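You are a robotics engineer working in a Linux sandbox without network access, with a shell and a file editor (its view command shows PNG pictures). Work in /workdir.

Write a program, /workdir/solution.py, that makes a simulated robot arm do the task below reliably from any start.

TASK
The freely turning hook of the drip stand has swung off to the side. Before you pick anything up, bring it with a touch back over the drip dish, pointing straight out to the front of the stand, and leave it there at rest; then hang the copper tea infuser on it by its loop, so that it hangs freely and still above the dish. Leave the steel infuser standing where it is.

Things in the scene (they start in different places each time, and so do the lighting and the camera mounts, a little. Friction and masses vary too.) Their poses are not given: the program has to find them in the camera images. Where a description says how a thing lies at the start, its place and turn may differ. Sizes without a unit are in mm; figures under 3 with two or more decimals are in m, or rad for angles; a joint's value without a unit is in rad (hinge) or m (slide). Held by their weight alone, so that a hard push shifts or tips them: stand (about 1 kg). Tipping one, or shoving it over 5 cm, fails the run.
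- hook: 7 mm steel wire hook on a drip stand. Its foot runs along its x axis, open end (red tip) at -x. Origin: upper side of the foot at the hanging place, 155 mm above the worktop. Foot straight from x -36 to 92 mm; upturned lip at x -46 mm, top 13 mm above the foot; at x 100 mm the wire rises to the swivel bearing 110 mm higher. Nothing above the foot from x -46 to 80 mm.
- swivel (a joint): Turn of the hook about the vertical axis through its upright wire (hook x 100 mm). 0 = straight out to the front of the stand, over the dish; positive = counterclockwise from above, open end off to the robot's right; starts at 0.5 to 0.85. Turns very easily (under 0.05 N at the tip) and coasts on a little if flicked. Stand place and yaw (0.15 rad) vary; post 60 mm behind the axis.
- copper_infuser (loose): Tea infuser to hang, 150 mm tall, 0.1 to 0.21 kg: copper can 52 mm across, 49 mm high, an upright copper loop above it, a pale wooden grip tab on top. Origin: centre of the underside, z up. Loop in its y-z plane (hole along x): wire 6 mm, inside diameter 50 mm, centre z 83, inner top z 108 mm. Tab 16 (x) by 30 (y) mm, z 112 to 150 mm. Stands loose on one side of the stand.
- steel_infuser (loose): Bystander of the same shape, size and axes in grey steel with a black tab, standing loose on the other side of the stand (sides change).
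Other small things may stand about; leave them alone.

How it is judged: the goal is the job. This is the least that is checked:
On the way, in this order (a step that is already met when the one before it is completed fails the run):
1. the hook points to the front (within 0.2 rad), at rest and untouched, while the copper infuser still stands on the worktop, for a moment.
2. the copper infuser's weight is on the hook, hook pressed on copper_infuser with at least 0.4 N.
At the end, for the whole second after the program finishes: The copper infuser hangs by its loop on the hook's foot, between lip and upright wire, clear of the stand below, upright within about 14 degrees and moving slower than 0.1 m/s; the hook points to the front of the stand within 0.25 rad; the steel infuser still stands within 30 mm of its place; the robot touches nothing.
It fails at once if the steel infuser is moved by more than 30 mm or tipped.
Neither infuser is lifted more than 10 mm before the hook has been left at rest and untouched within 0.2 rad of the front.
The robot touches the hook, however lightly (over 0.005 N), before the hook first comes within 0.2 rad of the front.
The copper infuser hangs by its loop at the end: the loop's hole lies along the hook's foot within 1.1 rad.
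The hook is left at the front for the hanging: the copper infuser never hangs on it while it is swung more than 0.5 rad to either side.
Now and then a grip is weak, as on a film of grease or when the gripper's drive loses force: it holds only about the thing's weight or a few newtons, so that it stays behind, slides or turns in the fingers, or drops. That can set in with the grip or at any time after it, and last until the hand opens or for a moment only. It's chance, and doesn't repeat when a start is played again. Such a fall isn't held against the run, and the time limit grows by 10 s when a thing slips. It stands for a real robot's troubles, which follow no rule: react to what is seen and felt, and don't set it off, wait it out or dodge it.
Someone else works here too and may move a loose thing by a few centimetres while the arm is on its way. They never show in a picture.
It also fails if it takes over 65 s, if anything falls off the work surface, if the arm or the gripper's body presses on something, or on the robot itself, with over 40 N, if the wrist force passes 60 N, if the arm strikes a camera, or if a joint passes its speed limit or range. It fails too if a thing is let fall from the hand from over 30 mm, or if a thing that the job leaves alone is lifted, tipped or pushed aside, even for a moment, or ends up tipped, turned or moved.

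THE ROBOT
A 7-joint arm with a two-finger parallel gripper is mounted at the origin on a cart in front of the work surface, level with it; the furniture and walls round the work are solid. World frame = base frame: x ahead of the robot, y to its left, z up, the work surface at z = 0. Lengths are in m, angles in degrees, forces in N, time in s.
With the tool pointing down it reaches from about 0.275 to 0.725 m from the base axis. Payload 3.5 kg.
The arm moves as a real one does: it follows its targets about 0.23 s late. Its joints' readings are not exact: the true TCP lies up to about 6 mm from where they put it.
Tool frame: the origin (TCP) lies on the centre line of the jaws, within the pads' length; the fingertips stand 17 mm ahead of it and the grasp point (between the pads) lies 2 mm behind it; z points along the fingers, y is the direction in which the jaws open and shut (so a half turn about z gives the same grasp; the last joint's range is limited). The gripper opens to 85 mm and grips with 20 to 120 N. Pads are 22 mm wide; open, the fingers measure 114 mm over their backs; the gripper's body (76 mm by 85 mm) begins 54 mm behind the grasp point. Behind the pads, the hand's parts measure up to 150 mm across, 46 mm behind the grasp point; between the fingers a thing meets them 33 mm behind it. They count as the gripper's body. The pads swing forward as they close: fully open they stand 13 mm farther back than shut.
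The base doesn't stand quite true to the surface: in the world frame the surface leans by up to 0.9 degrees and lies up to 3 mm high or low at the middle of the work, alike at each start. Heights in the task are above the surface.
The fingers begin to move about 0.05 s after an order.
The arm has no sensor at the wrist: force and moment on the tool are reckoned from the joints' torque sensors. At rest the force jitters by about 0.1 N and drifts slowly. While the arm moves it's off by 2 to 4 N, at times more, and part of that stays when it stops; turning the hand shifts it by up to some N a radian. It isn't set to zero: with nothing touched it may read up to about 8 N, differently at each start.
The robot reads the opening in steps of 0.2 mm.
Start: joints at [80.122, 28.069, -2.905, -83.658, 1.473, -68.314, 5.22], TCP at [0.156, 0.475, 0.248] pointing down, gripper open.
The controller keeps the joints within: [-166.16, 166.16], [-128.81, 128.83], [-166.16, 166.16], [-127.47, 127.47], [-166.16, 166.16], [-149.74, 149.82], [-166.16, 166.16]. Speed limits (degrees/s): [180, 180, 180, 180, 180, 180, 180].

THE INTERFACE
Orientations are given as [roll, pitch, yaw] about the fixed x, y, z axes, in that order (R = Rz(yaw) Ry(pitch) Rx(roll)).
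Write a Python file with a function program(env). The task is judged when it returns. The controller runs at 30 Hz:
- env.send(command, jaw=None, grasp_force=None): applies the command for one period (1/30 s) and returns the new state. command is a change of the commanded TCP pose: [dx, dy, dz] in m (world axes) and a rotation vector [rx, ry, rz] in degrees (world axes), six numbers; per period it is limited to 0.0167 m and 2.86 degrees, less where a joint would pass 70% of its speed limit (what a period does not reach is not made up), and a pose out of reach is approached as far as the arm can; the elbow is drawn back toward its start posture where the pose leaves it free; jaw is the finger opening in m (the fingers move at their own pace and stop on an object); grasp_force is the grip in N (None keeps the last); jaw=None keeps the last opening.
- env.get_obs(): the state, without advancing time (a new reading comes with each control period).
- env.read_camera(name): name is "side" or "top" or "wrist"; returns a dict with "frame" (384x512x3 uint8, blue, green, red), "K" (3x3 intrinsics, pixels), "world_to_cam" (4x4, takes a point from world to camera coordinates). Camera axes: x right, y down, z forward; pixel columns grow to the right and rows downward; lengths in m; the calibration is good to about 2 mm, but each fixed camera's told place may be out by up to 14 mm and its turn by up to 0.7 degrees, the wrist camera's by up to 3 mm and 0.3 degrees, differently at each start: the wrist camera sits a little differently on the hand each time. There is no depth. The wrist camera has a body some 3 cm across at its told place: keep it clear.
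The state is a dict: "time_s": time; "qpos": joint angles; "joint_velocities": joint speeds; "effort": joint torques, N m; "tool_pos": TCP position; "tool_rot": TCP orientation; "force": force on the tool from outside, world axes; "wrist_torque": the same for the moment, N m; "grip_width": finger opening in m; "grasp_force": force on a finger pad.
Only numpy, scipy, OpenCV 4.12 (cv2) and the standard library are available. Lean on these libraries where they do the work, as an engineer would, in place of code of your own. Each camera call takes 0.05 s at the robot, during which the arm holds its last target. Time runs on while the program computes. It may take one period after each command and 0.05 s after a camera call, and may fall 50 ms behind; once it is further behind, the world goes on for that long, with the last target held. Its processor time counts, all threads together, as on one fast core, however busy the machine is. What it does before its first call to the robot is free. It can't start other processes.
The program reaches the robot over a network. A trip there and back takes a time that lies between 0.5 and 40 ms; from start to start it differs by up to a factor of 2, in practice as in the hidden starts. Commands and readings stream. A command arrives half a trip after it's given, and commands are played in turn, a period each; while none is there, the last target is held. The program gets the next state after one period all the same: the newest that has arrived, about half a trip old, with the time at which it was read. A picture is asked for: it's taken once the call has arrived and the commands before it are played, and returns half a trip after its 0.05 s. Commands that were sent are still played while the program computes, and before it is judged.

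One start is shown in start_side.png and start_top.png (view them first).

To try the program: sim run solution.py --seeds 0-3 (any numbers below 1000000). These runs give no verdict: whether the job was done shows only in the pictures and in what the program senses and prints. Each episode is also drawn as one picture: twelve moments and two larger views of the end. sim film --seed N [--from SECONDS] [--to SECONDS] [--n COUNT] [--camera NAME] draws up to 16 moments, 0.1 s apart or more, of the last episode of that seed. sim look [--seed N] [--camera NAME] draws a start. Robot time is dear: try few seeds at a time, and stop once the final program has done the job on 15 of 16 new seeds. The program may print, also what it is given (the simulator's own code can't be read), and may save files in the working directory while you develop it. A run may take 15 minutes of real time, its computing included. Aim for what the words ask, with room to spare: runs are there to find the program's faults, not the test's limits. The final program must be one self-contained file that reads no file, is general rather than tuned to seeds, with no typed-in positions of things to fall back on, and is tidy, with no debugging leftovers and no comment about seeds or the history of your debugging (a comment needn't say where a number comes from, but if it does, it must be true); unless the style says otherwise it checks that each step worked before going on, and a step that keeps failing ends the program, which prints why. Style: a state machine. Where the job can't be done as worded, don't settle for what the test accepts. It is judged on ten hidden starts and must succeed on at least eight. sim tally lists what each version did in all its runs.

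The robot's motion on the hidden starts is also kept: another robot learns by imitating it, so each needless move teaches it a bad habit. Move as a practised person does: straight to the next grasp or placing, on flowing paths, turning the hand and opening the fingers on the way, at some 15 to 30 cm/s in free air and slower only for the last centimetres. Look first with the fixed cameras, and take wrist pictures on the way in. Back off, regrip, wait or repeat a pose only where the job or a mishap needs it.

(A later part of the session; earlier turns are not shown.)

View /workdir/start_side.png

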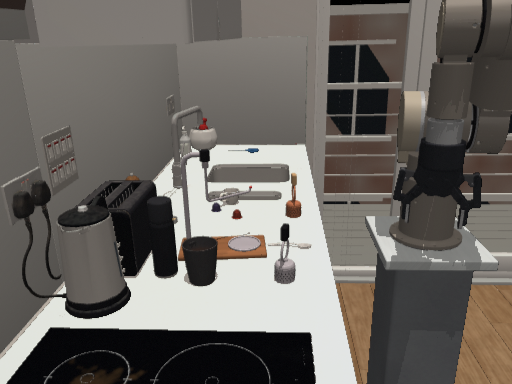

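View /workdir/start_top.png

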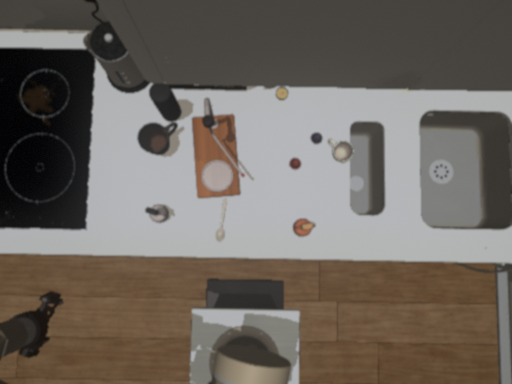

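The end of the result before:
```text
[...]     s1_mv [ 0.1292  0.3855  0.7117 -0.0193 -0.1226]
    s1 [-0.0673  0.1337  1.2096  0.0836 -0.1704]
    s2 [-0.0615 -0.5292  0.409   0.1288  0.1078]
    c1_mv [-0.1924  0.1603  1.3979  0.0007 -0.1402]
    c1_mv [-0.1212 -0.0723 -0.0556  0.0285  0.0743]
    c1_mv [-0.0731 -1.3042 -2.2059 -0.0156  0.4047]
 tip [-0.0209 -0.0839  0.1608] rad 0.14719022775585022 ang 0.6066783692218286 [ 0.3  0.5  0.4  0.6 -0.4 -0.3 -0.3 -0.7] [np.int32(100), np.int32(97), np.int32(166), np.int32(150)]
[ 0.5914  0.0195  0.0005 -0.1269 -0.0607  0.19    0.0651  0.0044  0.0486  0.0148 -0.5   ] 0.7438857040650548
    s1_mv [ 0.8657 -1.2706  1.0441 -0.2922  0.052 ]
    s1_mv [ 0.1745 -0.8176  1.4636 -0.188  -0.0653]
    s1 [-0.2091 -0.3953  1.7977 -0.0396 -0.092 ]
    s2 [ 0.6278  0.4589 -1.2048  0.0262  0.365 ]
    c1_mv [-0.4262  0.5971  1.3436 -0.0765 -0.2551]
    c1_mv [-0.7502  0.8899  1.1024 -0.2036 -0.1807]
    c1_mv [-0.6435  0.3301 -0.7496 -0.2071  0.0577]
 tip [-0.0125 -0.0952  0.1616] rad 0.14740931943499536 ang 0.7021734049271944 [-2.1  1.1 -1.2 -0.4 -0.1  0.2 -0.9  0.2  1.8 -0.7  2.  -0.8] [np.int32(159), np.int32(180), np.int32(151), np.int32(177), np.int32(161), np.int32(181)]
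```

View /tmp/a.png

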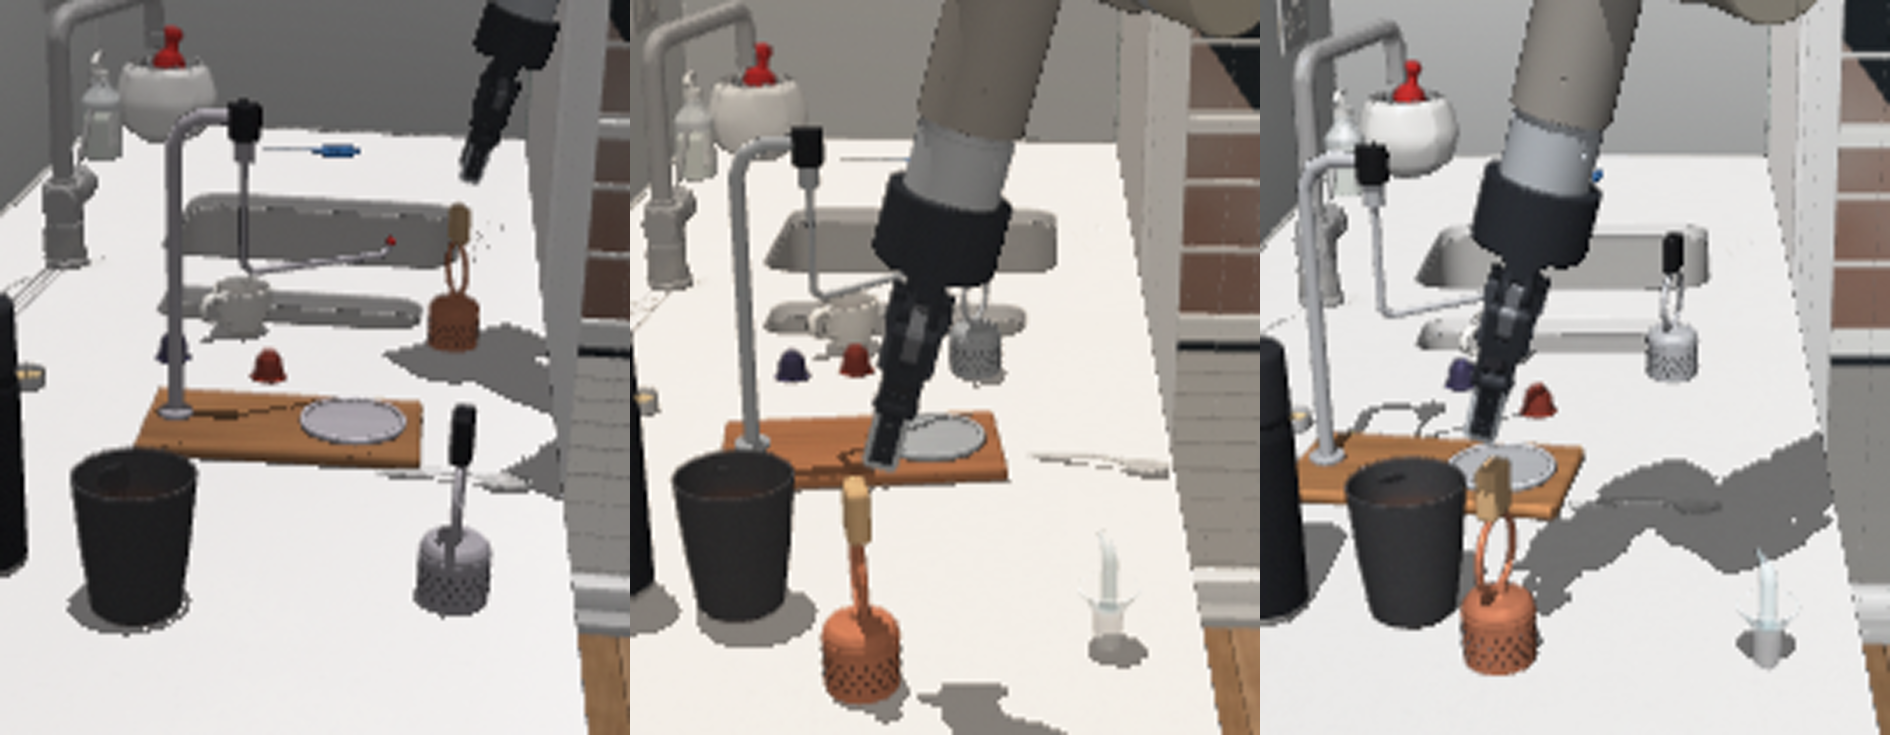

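```bash
cd /workdir; cat > solution.py <<'E'
"""Turn the drip stand's hook to the front, then hang the copper infuser on it.

The top camera gives the rough layout; wrist pictures taken on the way refine it by fitting
the outlines of simple models to colour masks. The hand leans back throughout, which keeps
the wrist clear of the wall cabinet and points the wrist camera straight down.
Lengths are in m and angles in rad; a pose is a 4x4 matrix in the world frame.
"""
from collections import Counter, deque

import cv2
import numpy as np
from scipy.optimize import least_squares
from scipy.spatial.transform import Rotation

# Stand frame: origin on the worktop under the dish's centre, x toward the post.
AXIS_X = 0.100
TIP_X, TIP_Z, TIP_RADIUS = -0.046, 0.164, 0.0045
FOOT_TOP = 0.155
THREAD_Z = 0.158            # midway between the foot's underside and the lip's top
BOARD_X, BOARD_HALF_Y, BOARD_Z = (-0.060, 0.190), 0.065, (0.002, 0.007)
DISH_RADIUS, DISH_Z = 0.0486, (0.007, 0.016)

# Infuser frame: origin under the can, hole along x.
LOOP_CENTRE, LOOP_TOP = 0.083, 0.108
TAB_WIDTH = 0.030
GRASP_Z = 0.135

PUSH_LEAN, GRASP_LEAN = np.radians(20), np.radians(14)
PUSH_RADIUS, PUSH_Z = 0.115, 0.153
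PUSH_STANDOFF = 0.0125      # from the shut fingers' centre line to the wire's when they touch
FRONT_TOLERANCE = 0.10
TRAVEL_Z = 0.225
JAW_OPEN, GRIP_FORCE = 0.062, 50.0
FAST, MEDIUM, SLOW = 0.27, 0.16, 0.07
TURN_RATE = np.radians(65)
PERIOD = 1 / 30
MAX_TRIES = 4
FINGERTIP_ROW = 236         # the hand shows only below this row of a wrist picture


class Failure(Exception):
    """The job cannot be carried on."""


# ---------------------------------------------------------------- geometry

def pose(position=(0, 0, 0), roll=0.0, pitch=0.0, yaw=0.0):
    matrix = np.eye(4)
    matrix[:3, :3] = Rotation.from_euler("xyz", [roll, pitch, yaw]).as_matrix()
    matrix[:3, 3] = position
    return matrix


def place(frame, points):
    return np.asarray(points) @ frame[:3, :3].T + frame[:3, 3]


def within(frame, points):
    return (np.asarray(points) - frame[:3, 3]) @ frame[:3, :3]


def heading(frame):
    return np.arctan2(frame[1, 0], frame[0, 0])


def hand(frame, position, lean):
    """Tool pose at a point of a frame: jaws along its y, wrist leaning toward its -x."""
    return frame @ pose(position, np.pi, -lean)


def ring(radius, z, count=24):
    angles = np.linspace(0, 2 * np.pi, count, endpoint=False)
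    return np.c_[radius * np.cos(angles), radius * np.sin(angles), np.full(count, z)]


def lattice(xs, ys, zs):
    return np.array([[x, y, z] for x in xs for y in ys for z in zs])


def rounded_box(half_x, half_y, bottom, top, radius):
    corners = lattice((radius - half_x, half_x - radius), (radius - half_y, half_y - radius),
                      (bottom + radius, top - radius))
    directions = lattice(*[(-1, 0, 1)] * 3)
    directions = directions[directions.any(axis=1)]
    ball = radius * directions / np.linalg.norm(directions, axis=1, keepdims=True)
    return (corners[:, None] + ball).reshape(-1, 3)


BOARD = lattice(BOARD_X, (-BOARD_HALF_Y, BOARD_HALF_Y), BOARD_Z)
DISH = np.vstack([ring(DISH_RADIUS, z, 40) for z in DISH_Z])
CAN = np.vstack([ring(0.026, 0.002, 32), ring(0.026, 0.041, 32), ring(0.020, 0.048, 16)])
TAB = rounded_box(0.008, TAB_WIDTH / 2, 0.112, 0.150, 0.003)


# ---------------------------------------------------------------- vision

class View:
    """One picture, with colour measures that shadows leave nearly unchanged."""

    def __init__(self, shot):
        self.camera = np.linalg.inv(shot["world_to_cam"])
        self.matrix = shot["K"] @ shot["world_to_cam"][:3]
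        self.focal = shot["K"][0, 0]
        image = cv2.GaussianBlur(shot["frame"].astype(np.float32), (5, 5), 0.8)
        sample = image[::6, ::6].reshape(-1, 3)
        level = sample.min(axis=1)
        white = np.median(sample[level >= np.percentile(level, 85)], axis=0)
        blue, green, red = (c * (white.mean() / w) for c, w in zip(cv2.split(image), white))
        self.brightness = red / white.mean()
        self.saturation = (red - blue) / (red + 8)
        self.hue = (green - blue) / np.maximum(red - blue, 4)   # 0 is red, 1 is yellow

    def mask(self, low, high, saturation=0.33):
        mask = (self.saturation > saturation) & (self.hue > low) & (self.hue < high)
        return cv2.medianBlur(mask.astype(np.uint8), 3)

    def project(self, points):
        rays = points @ self.matrix[:, :3].T + self.matrix[:, 3]
        return rays[..., :2] / rays[..., 2:]

    def on_plane(self, pixel, z):
        ray = np.linalg.solve(self.matrix[:, :3], [*pixel, 1])
        return self.camera[:3, 3] + ray * (z - self.camera[2, 3]) / ray[2]

    def pixels_per_metre(self, point):
        return self.focal / within(self.camera, point)[2]

    def sample(self, image, points):
        """The image's values where an (n, m, 3) array of world points shows; 0 outside it."""
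        pixels = self.project(points).astype(np.float32)
        return cv2.remap(image.astype(np.float32), pixels, None, cv2.INTER_LINEAR)

    def coverage(self, mask, frame, points, shifts):
        """For each shift of a frame, the share of its points that fall on the mask."""
        return self.sample(mask, place(frame, points) + shifts[:, None]).mean(axis=1)

    def hull_distance(self, frame, vertices, pixels):
        """Signed distance of pixels from the outline of a convex body; negative inside."""
        corners = self.project(place(frame, vertices))
        corners = corners[cv2.convexHull(corners.astype(np.float32), returnPoints=False)[:, 0]]
        edges = np.roll(corners, -1, axis=0) - corners
        normals = edges[:, ::-1] * [1, -1] / np.linalg.norm(edges, axis=1, keepdims=True)
        return (pixels @ normals.T - (normals * corners).sum(axis=1)).max(axis=1)


def shift_grid(half_x, half_y, step):
    xs, ys = np.meshgrid(np.arange(-half_x, half_x, step), np.arange(-half_y, half_y, step))
    return np.c_[xs.ravel(), ys.ravel(), np.zeros(xs.size)]


def outline(mask, hidden=None):
    """Pixels on the mask's boundary, leaving out the picture's border and hidden places."""
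    contours = cv2.findContours(mask, cv2.RETR_LIST, cv2.CHAIN_APPROX_NONE)[0]
    pixels = np.vstack([np.zeros((0, 2), int)] + [c[:, 0] for c in contours if len(c) > 20])
    keep = ((pixels > 1) & (pixels < np.array(mask.shape[::-1]) - 2)).all(axis=1)
    if hidden is not None:
        keep &= ~hidden[pixels[:, 1], pixels[:, 0]]
    return pixels[keep].astype(float)


def thinned(pixels, count):
    return pixels[::max(1, len(pixels) // count)]


def fit_pose(distances, guess, spread):
    """Refine a pose so that distances(pose), in pixels, vanish.

    spread is the guess's uncertainty along and about the pose's own axes; 0 holds an axis.
    Returns the pose and the number of distances that ended up small.
    """
    spread = np.asarray(spread, float)
    free = spread > 0

    def moved(steps):
        change = np.zeros(6)
        change[free] = steps * spread[free]
        matrix = np.eye(4)
        matrix[:3, :3], matrix[:3, 3] = cv2.Rodrigues(change[3:])[0], change[:3]
        return guess @ matrix

    def residuals(steps, scale):
        ratio = (distances(moved(steps)) + 0.5) / scale   # boundary pixels lie just inside
        return np.r_[np.sign(ratio) * np.sqrt(np.log1p(ratio ** 2)), steps]

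    steps = np.zeros(free.sum())
    for scale in (4.0, 1.2):
        steps = least_squares(residuals, steps, args=(scale,), method="lm", ftol=2e-3,
                              max_nfev=8).x
    return moved(steps), int((abs(distances(moved(steps)) + 0.5) < 1.5).sum())


def search_stand(view, guess, shifts):
    """The shift of the guess at which a wooden board surrounds a bare dish, or None."""
    wood = view.mask(0.2, 0.7)
    top = BOARD_Z[1]
    board = np.vstack([ring(0.056, top, 12), lattice((0.08, 0.12), (-0.045, 0.045), [top])])
    beside = lattice((-0.04, 0.02, 0.08), (-0.085, 0.085), [0])
    score = (view.coverage(wood, guess, board, shifts)
             - view.coverage(wood, guess, ring(0.040, DISH_Z[1], 10), shifts)
             - 0.5 * view.coverage(wood, guess, beside, shifts))
    return pose(shifts[score.argmax()]) @ guess if score.max() > 0.45 else None


def fit_stand(view, guess, height_spread, last_row=np.inf):
    """The stand's pose from the outlines of board and dish, or None."""
    def distances(frame):
        return np.maximum(view.hull_distance(frame, BOARD, pixels),
                          -view.hull_distance(frame, DISH, pixels))

    pixels = outline(view.mask(0.2, 0.7))
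    pixels = pixels[pixels[:, 1] < last_row]
    reach = 0.025 * view.pixels_per_metre(guess[:3, 3])
    pixels = thinned(pixels[abs(distances(guess)) < reach], 160)
    if len(pixels) < 60:
        return None
    frame, support = fit_pose(distances, guess, [0.02, 0.02, height_spread, 0, 0, 0.2])
    return frame if support > 0.35 * len(pixels) else None


def hook_frame(stand, swivel):
    """The stand's frame turned with the hook."""
    return stand @ pose((AXIS_X, 0, 0), yaw=swivel) @ pose((-AXIS_X, 0, 0))


def find_swivel(view, stand):
    """The hook's turn, from its pure red tip on the circle it can sweep, or None."""
    red = view.mask(-0.15, 0.085, saturation=0.4)
    angles, reach = np.arange(-0.7, 1.3, 0.01), AXIS_X - TIP_X
    tips = np.array([np.c_[AXIS_X - r * np.cos(angles), -r * np.sin(angles),
                           np.full(len(angles), TIP_Z)]
                     for r in reach + np.arange(-0.006, 0.0061, 0.002)]).reshape(-1, 3)
    tips = place(stand, tips)
    score = (view.coverage(red, np.eye(4), ring(0.6 * TIP_RADIUS, 0, 8), tips)
             - view.coverage(red, np.eye(4), ring(1.5 * TIP_RADIUS, 0, 8), tips))
    if score.max() < 0.55:
        return None
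    best = tips[score.argmax()]
    window = cv2.circle(np.zeros_like(red), view.project(best).round().astype(int).tolist(),
                        int(1.7 * TIP_RADIUS * view.pixels_per_metre(best)), 1, -1)
    centre = cv2.findNonZero(red & window).mean(axis=(0, 1))
    x, y, _ = within(stand, view.on_plane(centre, best[2]))
    return np.arctan2(-y, AXIS_X - x)


def spot_infuser(view, stand, shifts):
    """The copper infuser's rough pose in a fixed camera's picture, or None."""
    copper = view.mask(0.19, 0.5, saturation=0.42) * np.clip(view.brightness / 0.5, 0, 1)
    can = np.vstack([ring(0.018, 0.03, 8), ring(0.008, 0.03, 4)])
    score = (view.coverage(copper, stand, can, shifts)
             - view.coverage(copper, stand, ring(0.045, 0.03, 10), shifts))
    x, y, _ = within(stand, stand[:3, 3] + shifts).T
    score[(abs(y) < BOARD_HALF_Y + 0.02) & (x > BOARD_X[0] - 0.02)] = 0
    return pose(stand[:3, 3] + shifts[score.argmax()]) if score.max() > 0.4 else None


class InfuserImage:
    """The copper can and its wooden tab in a wrist picture."""

    def __init__(self, view, board_hue):
        self.view = view
        self.copper = view.mask(0.19, min(0.40, (0.30 + board_hue) / 2), saturation=0.4)
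        self.wood = view.mask(max(0.47, (0.57 + board_hue) / 2), 0.8, saturation=0.3)
        dark = (view.brightness < 0.45) & (view.saturation < 0.15)
        dark[:FINGERTIP_ROW] = False
        self.hidden = cv2.dilate(dark.astype(np.uint8), np.ones((7, 7), np.uint8)) > 0

    def search(self, guess, shifts):
        """The shift and turn of an upright guess that best cover both masks, or None."""
        view = self.view
        tab = view.coverage(self.wood, guess, ring(0.006, 0.143, 6), shifts)
        can = view.coverage(self.copper, guess, ring(0.021, 0.040, 10), shifts)
        score = tab * np.minimum(can, 0.6)
        if score.max() < 0.15:
            return None
        best = shifts[score.argmax()]
        near = (score > 0.8 * score.max()) & (np.linalg.norm(shifts - best, axis=1) < 0.03)
        position = guess[:3, 3] + shifts[near].mean(axis=0)
        pixels = outline(self.wood, self.hidden)
        pixels = pixels[view.hull_distance(pose(position), TAB, pixels) < 25]
        turns = [pose(position, yaw=yaw) for yaw in np.radians(np.arange(-90, 90, 15))]
        return min(turns, key=lambda frame: abs(view.hull_distance(frame, TAB, pixels)).sum())

    def fit(self, guess, spread):
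        """The pose whose can and tab match the masks' outlines, or None."""
        view = self.view
        tab = outline(self.wood, self.hidden)
        tab = thinned(tab[view.hull_distance(guess, TAB, tab) < 25], 70)
        behind_tab = cv2.dilate(self.wood, np.ones((7, 7), np.uint8)) > 0
        can = outline(self.copper, self.hidden | behind_tab)
        can = thinned(can[abs(view.hull_distance(guess, CAN, can)) < 25], 70)
        if len(tab) < 15 or len(can) < 15:
            return None
        frame, support = fit_pose(
            lambda frame: np.r_[view.hull_distance(frame, TAB, tab),
                                view.hull_distance(frame, CAN, can)], guess, spread)
        return frame if support > 0.4 * (len(tab) + len(can)) else None


# ---------------------------------------------------------------- motion

class Arm:
    """Streams a route of (tool pose, speed) legs, its corners rounded by a moving average."""

    SMOOTHING = 8

    def __init__(self, env):
        self.env = env
        self.state = env.get_obs()
        self.jaw = None
        self.route = deque()
        self.sent = self.coordinates(self.tool)
        self.trail = deque([self.sent] * self.SMOOTHING, self.SMOOTHING)

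    @staticmethod
    def coordinates(frame):
        roll, pitch, yaw = Rotation.from_matrix(frame[:3, :3]).as_euler("xyz")
        return np.r_[frame[:3, 3], roll % (2 * np.pi), pitch, yaw]

    @property
    def tool(self):
        return pose(self.position, *np.radians(self.state["tool_rot"]))

    @property
    def position(self):
        return np.asarray(self.state["tool_pos"])

    @property
    def opening(self):
        return self.state["grip_width"]

    def look(self, camera="wrist"):
        return View(self.env.read_camera(camera))

    def step(self):
        """Advance along the route for one control period."""
        lead, time_left = self.trail[-1], PERIOD
        while self.route and time_left > 0:
            goal, speed = self.route[0]
            gap = goal - lead
            needed = max(np.linalg.norm(gap[:3]) / speed, np.linalg.norm(gap[3:]) / TURN_RATE)
            if needed <= time_left:
                lead = self.route.popleft()[0]
            else:
                lead = lead + gap * time_left / needed
            time_left -= needed
        self.trail.append(lead)
        target = np.mean(self.trail, axis=0)
        turn = (Rotation.from_euler("xyz", target[3:])
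                * Rotation.from_euler("xyz", self.sent[3:]).inv())
        command = np.r_[target[:3] - self.sent[:3], turn.as_rotvec(degrees=True)]
        self.state = self.env.send(command, jaw=self.jaw, grasp_force=GRIP_FORCE)
        self.sent = target

    def follow(self, legs, until=None):
        """Take up a new route. Return True, still under way, once until() holds, else False
        when the arm has come to rest at the route's end."""
        self.route = deque((self.coordinates(frame), speed) for frame, speed in legs)
        return self.carry_on(until)

    def carry_on(self, until=None):
        quiet = 0
        while not (until and until()):
            before = self.position
            self.step()
            quiet = 0 if self.route else quiet + 1
            still = np.linalg.norm(self.position - before) < 0.006 * PERIOD
            if quiet > self.SMOOTHING + 5 and still or quiet > 45:
                self.rebase()
                return False
        return True

    def rebase(self):
        """At rest the reading is the target: take it as the origin of further commands."""
        self.sent = self.coordinates(self.tool)
        self.trail.extend([self.sent] * self.SMOOTHING)

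    def halt(self):
        """Drop the route and draw the target back to where the arm is now."""
        self.route.clear()
        self.trail.extend([np.r_[self.position, self.sent[3:]]] * self.SMOOTHING)

    def set_jaw(self, opening):
        """Order an opening and wait until the fingers have stopped."""
        self.jaw = opening
        widths = deque(maxlen=4)
        for tick in range(45):
            self.step()
            widths.append(self.opening)
            if tick > 6 and np.ptp(widths) < 0.0005:
                break

    def near(self, frame, distance):
        return lambda: np.linalg.norm(self.position - frame[:3, 3]) < distance


# ---------------------------------------------------------------- the job

class Job:
    """A state machine: each state is a method that returns the next one, or None when done."""

    def __init__(self, env):
        self.arm = Arm(env)
        self.tries = Counter()
        self.stand = None       # pose of the stand
        self.swivel = None      # turn of the hook
        self.board_hue = None
        self.infuser = None     # pose of the copper infuser where it last stood
        self.held = None        # its pose in the tool frame
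        self.mount = None       # pose of the wrist camera in the tool frame

    def run(self):
        state = self.survey
        while state:
            state = state()

    def retry(self, state, reason):
        self.tries[reason] += 1
        if self.tries[reason] >= MAX_TRIES:
            raise Failure(reason)
        print(f"{reason}: trying again")
        return state

    # ---- measurements

    def see_stand(self, view):
        """Update the stand's pose from a wrist picture; say whether it was seen."""
        guess = search_stand(view, self.stand, shift_grid(0.07, 0.07, 0.005))
        stand = None if guess is None else fit_stand(view, guess, 0.004, FINGERTIP_ROW)
        if stand is not None:
            self.stand = stand
        return stand is not None

    def see_hook(self, view):
        """Update the stand's pose and the hook's turn; say whether both were seen."""
        swivel = find_swivel(view, self.stand) if self.see_stand(view) else None
        if swivel is not None:
            self.swivel = swivel
        return swivel is not None

    def see_infuser(self, view, reach):
        """Update the standing infuser's pose; say whether it was seen within reach of it."""
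        image = InfuserImage(view, self.board_hue)
        guess = image.search(self.infuser, shift_grid(reach, reach, 0.004))
        found = None if guess is None else image.fit(guess, [0.01, 0.01, 0.002, 0, 0, 0.3])
        if found is not None:
            yaw = (heading(found) + np.pi / 2) % np.pi - np.pi / 2
            self.infuser = pose(found[:3, 3], yaw=yaw)
        return found is not None

    def see_held(self, view):
        """The infuser's pose in the tool frame, or None if it is not seen in the hand."""
        tool = view.camera @ np.linalg.inv(self.mount)
        about_tab = pose((0, 0, GRASP_Z))
        found = InfuserImage(view, self.board_hue).fit(
            tool @ self.held, [0.01, 0.002, 0.01, 0, 0.1, 0.02])
        return None if found is None else np.linalg.inv(tool) @ found

    def grip_lost(self):
        return self.arm.opening < TAB_WIDTH - 0.008

    # ---- states

    def survey(self):
        """Find the stand and the copper infuser with the top camera."""
        view = self.arm.look("top")
        middle_of_reach, shifts = pose((0.5, 0, 0)), shift_grid(0.22, 0.5, 0.008)
        guess = search_stand(view, middle_of_reach, shifts)
        self.stand = None if guess is None else fit_stand(view, guess, 0)
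        if self.stand is None:
            return self.retry(self.survey, "the stand is not to be seen")
        self.infuser = spot_infuser(view, self.stand,
                                    shifts + middle_of_reach[:3, 3] - self.stand[:3, 3])
        if self.infuser is None:
            return self.retry(self.survey, "the copper infuser is not to be seen")
        return self.approach_hook

    def approach_hook(self):
        """Pass in front of the stand, shutting the fingers, and measure the hook."""
        arm = self.arm
        arm.jaw = 0.0
        lookout = hand(self.stand, (-0.065, -0.035, TRAVEL_Z), PUSH_LEAN)
        arm.follow([(lookout, FAST)], until=arm.near(lookout, 0.075))
        view = arm.look()
        if not self.see_hook(view):
            arm.follow([(hand(self.stand, (-0.08, -0.02, TRAVEL_Z + 0.02), PUSH_LEAN), MEDIUM)])
            view = arm.look()
            if not self.see_hook(view):
                return self.retry(self.approach_hook, "the hook is not to be seen")
        wood = place(self.stand, lattice(np.linspace(0.06, 0.13, 8), (-0.05, -0.03, 0.03, 0.05),
                                         [BOARD_Z[1]]))
        self.board_hue = float(np.median(view.sample(view.hue, wood[None])))
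        return self.push_hook

    def push_hook(self):
        """Come down beside the hook's foot and sweep it to the front with the shut fingers."""
        arm, side = self.arm, np.sign(self.swivel)

        def finger(angle, z=PUSH_Z):
            return hand(self.stand, (AXIS_X - PUSH_RADIUS * np.cos(angle),
                                     -PUSH_RADIUS * np.sin(angle), z), PUSH_LEAN)

        arm.jaw = 0.0
        start, end = self.swivel + 0.3 * side, side * PUSH_STANDOFF / PUSH_RADIUS
        above = finger(start, 0.205)
        arm.follow([(above, MEDIUM), (finger(start, 0.185), SLOW)], until=arm.near(above, 0.02))
        before = self.stand
        self.see_stand(arm.look())
        if np.linalg.norm((self.stand - before)[:2, 3]) > 0.008:
            arm.follow([(above, SLOW)])
            return self.retry(self.approach_hook, "the stand has moved")
        sweep = [(finger(angle), 0.075 if abs(angle - end) > 0.12 else 0.035)
                 for angle in np.linspace(start, end, 25)]
        arm.follow([(finger(start), 0.1)] + sweep)
        return self.check_hook

    def check_hook(self):
        """Leave the hook for the infuser and see on the way that it stayed at the front."""
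        arm = self.arm
        x, y, _ = within(self.stand, arm.position)
        toward = np.sign(within(self.stand, self.infuser[:3, 3])[1])
        clear = hand(self.stand, (x - 0.015, y + 0.012 * np.sign(y), 0.2), PUSH_LEAN)
        lookout = hand(self.stand, (-0.072, 0.025 * toward, TRAVEL_Z), PUSH_LEAN)
        onward = hand(self.stand, (-0.072, 0.085 * toward, TRAVEL_Z), PUSH_LEAN)
        arm.follow([(clear, 0.12), (lookout, MEDIUM), (onward, MEDIUM)],
                   until=lambda: within(self.stand, arm.position)[0] < -0.058)
        if not self.see_hook(arm.look()):
            arm.follow([(hand(self.stand, (-0.08, 0, TRAVEL_Z + 0.02), PUSH_LEAN), MEDIUM)])
            if not self.see_hook(arm.look()):
                return self.retry(self.approach_hook, "the hook is not to be seen")
        if abs(self.swivel) > FRONT_TOLERANCE:
            return self.retry(self.push_hook, "the hook is not at the front")
        self.infuser[2, 3] = self.stand[2, 3]
        return self.approach_infuser

    def approach_infuser(self):
        """Fly to the infuser, opening the fingers, and measure it."""
        arm = self.arm
        arm.jaw = JAW_OPEN
        lookout = hand(self.infuser, (-0.02, 0, TRAVEL_Z - 0.01), GRASP_LEAN)
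        arm.follow([(lookout, FAST)], until=arm.near(lookout, 0.07))
        if not self.see_infuser(arm.look(), 0.07):
            arm.follow([(hand(self.infuser, (-0.05, 0, TRAVEL_Z + 0.04), GRASP_LEAN), MEDIUM)])
            if not self.see_infuser(arm.look(), 0.16):
                return self.retry(self.approach_infuser, "no standing copper infuser is to be seen")
        return self.grasp

    def grasp(self):
        """Come down over the tab, correcting on the way, and grip its narrow sides."""
        arm = self.arm

        def over_tab(height):
            return hand(self.infuser, (-0.2 * height, 0, GRASP_Z + height), GRASP_LEAN)

        above, before = over_tab(0.055), self.infuser
        arm.follow([(above, MEDIUM), (over_tab(0.034), SLOW)], until=arm.near(above, 0.012))
        if not self.see_infuser(arm.look(), 0.06):
            return self.retry(self.approach_infuser, "the infuser is gone from under the hand")
        if np.linalg.norm((self.infuser - before)[:2, 3]) > 0.01:
            return self.retry(self.grasp, "the infuser has moved")
        arm.follow([(over_tab(0.028), 0.09), (over_tab(0), SLOW)])
        arm.set_jaw(0.0)
        view = arm.look()
        self.mount = np.linalg.inv(arm.tool) @ view.camera
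        self.held = np.linalg.inv(arm.tool) @ self.infuser
        if abs(arm.opening - TAB_WIDTH) > 0.004:
            return self.retry(self.let_go, "the fingers missed the tab")
        return self.carry

    def let_go(self):
        """Open the fingers and rise clear of the tab."""
        arm = self.arm
        arm.set_jaw(JAW_OPEN)
        clear = pose((0, 0, 0.05)) @ arm.tool
        arm.follow([(clear, MEDIUM)], until=arm.near(clear, 0.03))
        return self.approach_infuser

    def holding(self, x, z, y=0.0):
        """Tool pose that holds the infuser upright with its origin at a place by the hook."""
        return hook_frame(self.stand, self.swivel) @ pose((x, y, z)) @ np.linalg.inv(self.held)

    def carry(self):
        """Lift the infuser and bring its loop in front of the hook's tip."""
        arm, z = self.arm, THREAD_Z - LOOP_CENTRE
        lifted = pose((0, 0, 0.045)) @ arm.tool
        y = within(self.stand, self.infuser[:3, 3])[1]
        ready = self.holding(TIP_X - 0.04, z)
        route = [(lifted, 0.12), (self.holding(TIP_X - 0.05, z, np.clip(y, -0.05, 0.05)), 0.22),
                 (ready, 0.12)]
        risen = arm.near(lifted, 0.015)
        arm.follow(route, until=lambda: self.grip_lost() or arm.position[2] > lifted[2, 3] - .015)
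        arm.look()
        arrived = arm.near(ready, 0.02)
        arm.carry_on(until=lambda: self.grip_lost() or arrived())
        if self.grip_lost():
            raise Failure("lost")
        return self.thread

    def thread(self):
        arm, z = self.arm, THREAD_Z - LOOP_CENTRE
        view = arm.look()
        if not self.see_hook(view):
            print("hook not seen")
        seat = self.holding(0, FOOT_TOP - LOOP_TOP + 0.006)
        arm.follow([(self.holding(TIP_X - 0.025, z), SLOW), (self.holding(-0.02, z), 0.09),
                    (self.holding(0, z - 0.01), SLOW), (seat, 0.04),
                    (self.holding(0, FOOT_TOP - LOOP_TOP - 0.004), 0.012)], until=arm.near(seat, 0.004))
        base = arm.state["force"][2]
        if arm.carry_on(until=lambda: arm.state["force"][2] - base > 3):
            arm.halt()
            print("contact")
        arm.set_jaw(JAW_OPEN)
        arm.follow([(pose((0, 0, 0.035)) @ arm.tool, 0.1), (hand(self.stand, (-0.07, 0, 0.27), GRASP_LEAN), MEDIUM)])
        arm.look(); arm.look("side")


def program(env):
    try:
        Job(env).run()
    except Failure as failure:
        print(f"Giving up: {failure}")
E
cat > dbg_tail.py <<'E'

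import pickle, time
_program = program
class _Rec:
    def __init__(s, env): s.env=env; s.log=[]; s.pics=[]; s.notes=[]; s.job=None
    def get_obs(s): return s.env.get_obs()
    def send(s,c,jaw=None,grasp_force=None):
        o=s.env.send(c,jaw=jaw,grasp_force=grasp_force); s.log.append((np.array(c),jaw,o,s.tag)); return o
    def read_camera(s,n):
        c=s.env.read_camera(n); j=s.job
        s.pics.append(dict(c,name=n,tag=s.tag,obs=s.env.get_obs(),mem={k:(v.copy() if hasattr(v,'copy') else v) for k,v in vars(j).items() if k not in('arm','tries')})); return c
def _f(T): return 'None' if T is None else str((T[:3,3]*1000).round(1))+str(Rotation.from_matrix(T[:3,:3]).as_euler('xyz',degrees=True).round(1))
def program(env):
    r=_Rec(env); j=Job(r); r.job=j; state=j.survey; out=[]
    try:
        while state:
            r.tag=state.__name__; state=state()
            out.append('%5.2f %-16s sw %s st %s inf %s held %s w %.1f'%(j.arm.state['time_s'],r.tag,None if j.swivel is None else round(j.swivel,3),_f(j.stand),_f(j.infuser),_f(None if j.held is None else np.linalg.inv(j.held)),j.arm.opening*1000))
            print(out[-1])
    except Failure as e: print('Giving up:',e)
    finally:
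        name='d/run_%d.pkl'%int(time.time()*1000); print(name)
        pickle.dump((r.log,r.pics),open(name,'wb'))
E
cat > /tmp/t.py <<'E'
import sys;sys.path.insert(0,'/workdir')
import pickle,glob,time
from solution import *
np.set_printoptions(precision=4,suppress=True,linewidth=160)
def f(T): return 'None' if T is None else str((T[:3,3]*1000).round(1))+str(np.degrees(heading(T)).round(1))
class E:
    def __init__(s,p): s.p=p
    def get_obs(s): return s.p['obs']
    def read_camera(s,n): return s.p
for fn in sorted(glob.glob('d/sv_*')):
    log,pics=pickle.load(open(fn,'rb'))
    j=Job(E(pics[0])); t=time.process_time(); j.survey(); print('TOP',f(j.stand),f(j.infuser),time.process_time()-t)
    s0,i0=j.stand,j.infuser; j.board_hue=.45
    for p in pics:
        if p['name']!='wrist': continue
        j.stand,j.infuser,j.swivel=s0,i0,None
        t=time.process_time();v=View(p);t1=time.process_time();a=j.see_hook(v);t2=time.process_time();b=j.see_infuser(v,.07);t3=time.process_time()
        print(p['tag'],f(j.stand) if j.stand is not s0 else None,j.swivel,f(j.infuser) if b else None,np.round([t1-t,t2-t1,t3-t2],3))
for i in range(1,13,2):
    p=dict(pics[0],frame=cv2.imread(f'pics/look_{i}.png'));j=Job(E(p));j.survey();print(f(j.stand),f(j.infuser))
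E
OMP_NUM_THREADS=1 python3 /tmp/t.py
```

```text
TOP [509.5 -45.8   0. ]1.9 [ 400. -292.    0.]0.0 0.18348939200000003
s1_mv None None None [0.027 0.007 0.015]
s1_mv [511.1 -31.5   6.6]1.3 None None [0.031 0.122 0.01 ]
s1_mv [513.9 -34.7   0.4]1.2 None None [0.014 0.06  0.009]
s1_mv [489.4 -28.9   0.5]1.2 0.5270226819674592 None [0.015 0.068 0.01 ]
s1_mv [488.9 -29.3   0.3]1.2 0.5308893066067234 None [0.015 0.052 0.008]
s1 [489.9 -29.5  -0.1]1.3 0.5255181360162902 None [0.014 0.044 0.005]
s2 [488.8 -29.3   0.2]1.2 0.5321352781016995 None [0.006 0.052 0.076]
c1_mv [489.1 -29.2   0.3]1.2 0.5323528502553027 None [0.013 0.06  0.008]
c1_mv [487.9 -32.5   7.3]1.0 None [ 401.  -283.7    5. ]18.9 [0.013 0.065 0.081]
c1 None None [ 401.3 -283.2   -1. ]19.4 [0.012 0.007 0.066]
c2 None None [ 400.9 -283.6    0.5]21.6 [0.013 0.007 0.069]
TOP [505.2   9.6   0. ]7.3 [528. 372.   0.]0.0 0.1591358679999999
s1_mv None None None [0.029 0.007 0.007]
s1_mv [519.9 -11.   -4.2]7.8 None None [0.013 0.06  0.007]
s1_mv [519.6  -9.4  -3.1]7.6 None None [0.016 0.059 0.007]
s1_mv [519.2  -8.5  -1.4]7.4 0.6127438732927891 None [0.02  0.054 0.007]
s1 [518.9  -8.5  -1.6]7.5 0.6124393869052112 None [0.013 0.061 0.009]
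s2 [519.7  -8.3  -2.3]7.5 0.6060856811471577 None [0.024 0.051 0.008]
c1_mv [519.5  -8.8  -2.5]7.5 0.6093969853106866 None [0.014 0.051 0.008]
c1_mv [519.5  -9.9  -3.9]7.5 None None [0.016 0.054 0.007]
c1_mv [519.3 -11.6  -5.5]7.4 None [541.5 365.1  -3.4]10.2 [0.021 0.057 0.094]
c1_mv [518.3 -12.2  -3.1]7.5 None [540.9 365.9  -9.3]9.1 [0.014 0.052 0.075]
c1_mv None None [540.6 365.  -11.3]11.0 [0.018 0.008 0.072]
c1_mv None None [540.3 363.1  -9.4]13.9 [0.022 0.008 0.077]
c1 None None [540.2 362.7 -10.5]14.6 [0.02  0.008 0.068]
c2 None None [540.1 362.2  -7.1]14.9 [0.019 0.007 0.062]
TOP [600.2  26.3   0. ]-7.0 [568. 308.   0.]0.0 0.15686327099999975
s1_mv None None None [0.017 0.007 0.008]
s1_mv [591.5  18.2   1.6]-7.7 None None [0.014 0.059 0.007]
s1_mv [592.8  17.8  -0.8]-7.5 None None [0.016 0.061 0.009]
s1_mv [591.9  18.4   0.2]-7.5 0.6954470010521705 None [0.015 0.05  0.008]
s1_mv [591.3  18.6   0.5]-7.3 0.6927670048816813 None [0.014 0.065 0.009]
s1 [591.3  19.1  -0.3]-7.3 0.6984821537054553 None [0.016 0.066 0.008]
s2 [591.4  19.4  -1.5]-7.3 0.7059959027424239 None [0.015 0.06  0.008]
c1_mv [591.3  20.1  -1.7]-7.3 0.699720598657792 None [0.02  0.053 0.008]
c1_mv [590.8  20.2  -1.6]-7.4 0.7004229519847844 None [0.014 0.056 0.007]
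c1_mv [590.7  19.8  -2.4]-7.4 None [560.2 304.6  -3.2]-15.3 [0.013 0.056 0.084]
c1_mv [590.2  19.   -3.1]-7.5 None [559.  306.  -11.2]-13.6 [0.019 0.062 0.14 ]
c1_mv [589.8  18.7  -2.9]-7.4 None [559.  304.1 -10.3]-15.8 [0.017 0.076 0.079]
c1 [589.6  20.3   1.1]-7.4 None [559.3 301.8  -5. ]-13.9 [0.012 0.085 0.064]
c2 None None [559.1 301.6  -5.3]-18.1 [0.01  0.006 0.077]
[537.5   7.1   0. ]7.1 [560. 380.   0.]0.0
[600.2  26.3   0. ]-7.0 [568. 308.   0.]0.0
[519.6 -36.4   0. ]0.7 [ 408. -276.    0.]0.0
[507.5  50.6   0. ]-7.3 [ 416. -204.    0.]0.0
[564.1  24.    0. ]-4.4 [ 480. -140.    0.]0.0
[537.9 -50.4   0. ]-4.8 [296. 492.   0.]0.0
```

```bash
cd /workdir; cat > /tmp/t2.py <<'E'
import sys;sys.path.insert(0,'/workdir')
import pickle,glob,time
from solution import *
np.set_printoptions(precision=4,suppress=True,linewidth=160)
I=[pose((.401,-.2836,0),yaw=.36),pose((.5401,.3622,-.003),yaw=.26),pose((.559,.3016,-.002),yaw=-.3)]
tiles=[]
for fn,g in zip(sorted(glob.glob('d/sv_*')),I):
    log,pics=pickle.load(open(fn,'rb'));D=[]
    for p in [p for p in pics if p['name']=='wrist'][-5 if g is not I[0] else -3:]:
        v=View(p);im=InfuserImage(v,.45)
        tab=outline(im.wood,im.hidden);tab=tab[v.hull_distance(g,TAB,tab)<12]
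        can=outline(im.copper,im.hidden|(cv2.dilate(im.wood,np.ones((7,7),np.uint8))>0));can=can[abs(v.hull_distance(g,CAN,can))<12]
        D.append((p,v,tab,can))
    def mod(q):
        x,y,z,yaw,r,h,hx,hy,top,rad=q
        return pose((x,y,z),yaw=yaw),np.vstack([ring(r,.002,32),ring(r,h,32),ring(.018,.048,16)]),rounded_box(hx,hy,.112,top,rad)
    def res(q):
        F,C,T=mod(q)
        return np.concatenate([np.r_[v.hull_distance(F,T,t),v.hull_distance(F,C,c)]+.5 for p,v,t,c in D]+[[(q[8]-.15)*3000]])
    s=least_squares(res,[*g[:3,3],heading(g),.026,.041,.008,.015,.15,.003],loss='cauchy',f_scale=.8,x_scale=[.001]*3+[.03]+[.001]*6);print(s.x,np.median(abs(s.fun)))
    F,C,T=mod(s.x)
    for p,v,t,c in D[-3:]:
        cen=v.project(place(F,[0,0,.09])).astype(int)-60; im=cv2.resize(np.clip(p['frame'][cen[1]:cen[1]+120,cen[0]:cen[0]+120]*1.5,0,255).astype(np.uint8),None,fx=4,fy=4,interpolation=cv2.INTER_NEAREST)
        for B in(C,T): cv2.polylines(im,[cv2.convexHull(((v.project(place(F,B))-cen+.5)*4).astype(np.int32))],True,(0,255,0))
        for u in np.vstack([t,c]): cv2.circle(im,((u-cen+.5)*4).astype(int).tolist(),1,(255,0,0),-1)
        tiles.append(im)
cv2.imwrite('/tmp/a.png',np.vstack([np.hstack(tiles[i:i+3]) for i in(0,3,6)]))
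for i in range(1,13,2):
    v=View(dict(pics[0],frame=cv2.imread(f'pics/look_{i}.png')))
    n,l,s,c=cv2.connectedComponentsWithStats(v.mask(-.2,.9,.3))
    print(i,[(int(s[k,4]),*[round(float(np.median(a[l==k])),2) for a in (v.hue,v.saturation,v.brightness)]) for k in range(1,n) if s[k,4]>40])
E
python3 /tmp/t2.py
```

View /tmp/a.png

```text
[ 0.4013 -0.2834  0.0057  0.3325  0.0264  0.0298  0.0073  0.0143  0.15    0.0033] 0.2934257004243932
[0.5404 0.362  0.0029 0.2364 0.0252 0.0373 0.0073 0.0144 0.1456 0.0035] 0.4022892991181095
[ 0.5601  0.3014  0.0022 -0.3153  0.0253  0.038   0.007   0.0139  0.1499  0.0034] 0.5154448407211021
1 [(54, 0.63, 0.33, 0.78), (601, 0.46, 0.41, 0.18), (2245, 0.37, 0.51, 0.64), (60, 0.1, 0.55, 0.38), (282, 0.3, 0.49, 0.54), (49505, 0.47, 0.41, 0.57), (71, 0.46, 0.37, 0.52)]
3 [(66, 0.64, 0.33, 0.79), (559, 0.48, 0.4, 0.19), (2164, 0.44, 0.51, 0.67), (64, 0.11, 0.53, 0.36), (244, 0.29, 0.49, 0.61), (49190, 0.48, 0.4, 0.57), (106, 0.47, 0.39, 0.52)]
5 [(48, 0.65, 0.33, 0.77), (547, 0.47, 0.41, 0.18), (1557, 0.44, 0.49, 0.62), (514, 0.43, 0.5, 0.64), (61, 0.11, 0.55, 0.4), (242, 0.3, 0.46, 0.62), (49272, 0.48, 0.41, 0.57), (81, 0.47, 0.37, 0.5)]
7 [(60, 0.76, 0.34, 0.94), (613, 0.48, 0.43, 0.18), (2362, 0.41, 0.54, 0.87), (218, 0.31, 0.34, 0.42), (71, 0.13, 0.57, 0.51), (249, 0.34, 0.5, 0.8), (44530, 0.49, 0.43, 0.58)]
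9 [(71, 0.77, 0.37, 0.94), (580, 0.48, 0.42, 0.18), (2255, 0.42, 0.57, 0.79), (235, 0.32, 0.37, 0.41), (68, 0.13, 0.59, 0.51), (235, 0.39, 0.5, 0.75), (47756, 0.49, 0.43, 0.57)]
11 [(583, 0.47, 0.44, 0.18), (1785, 0.43, 0.45, 0.86), (365, 0.43, 0.45, 0.84), (48, 0.11, 0.37, 0.55), (190, 0.33, 0.4, 0.74), (48891, 0.48, 0.41, 0.58), (109, 0.47, 0.38, 0.55)]
```

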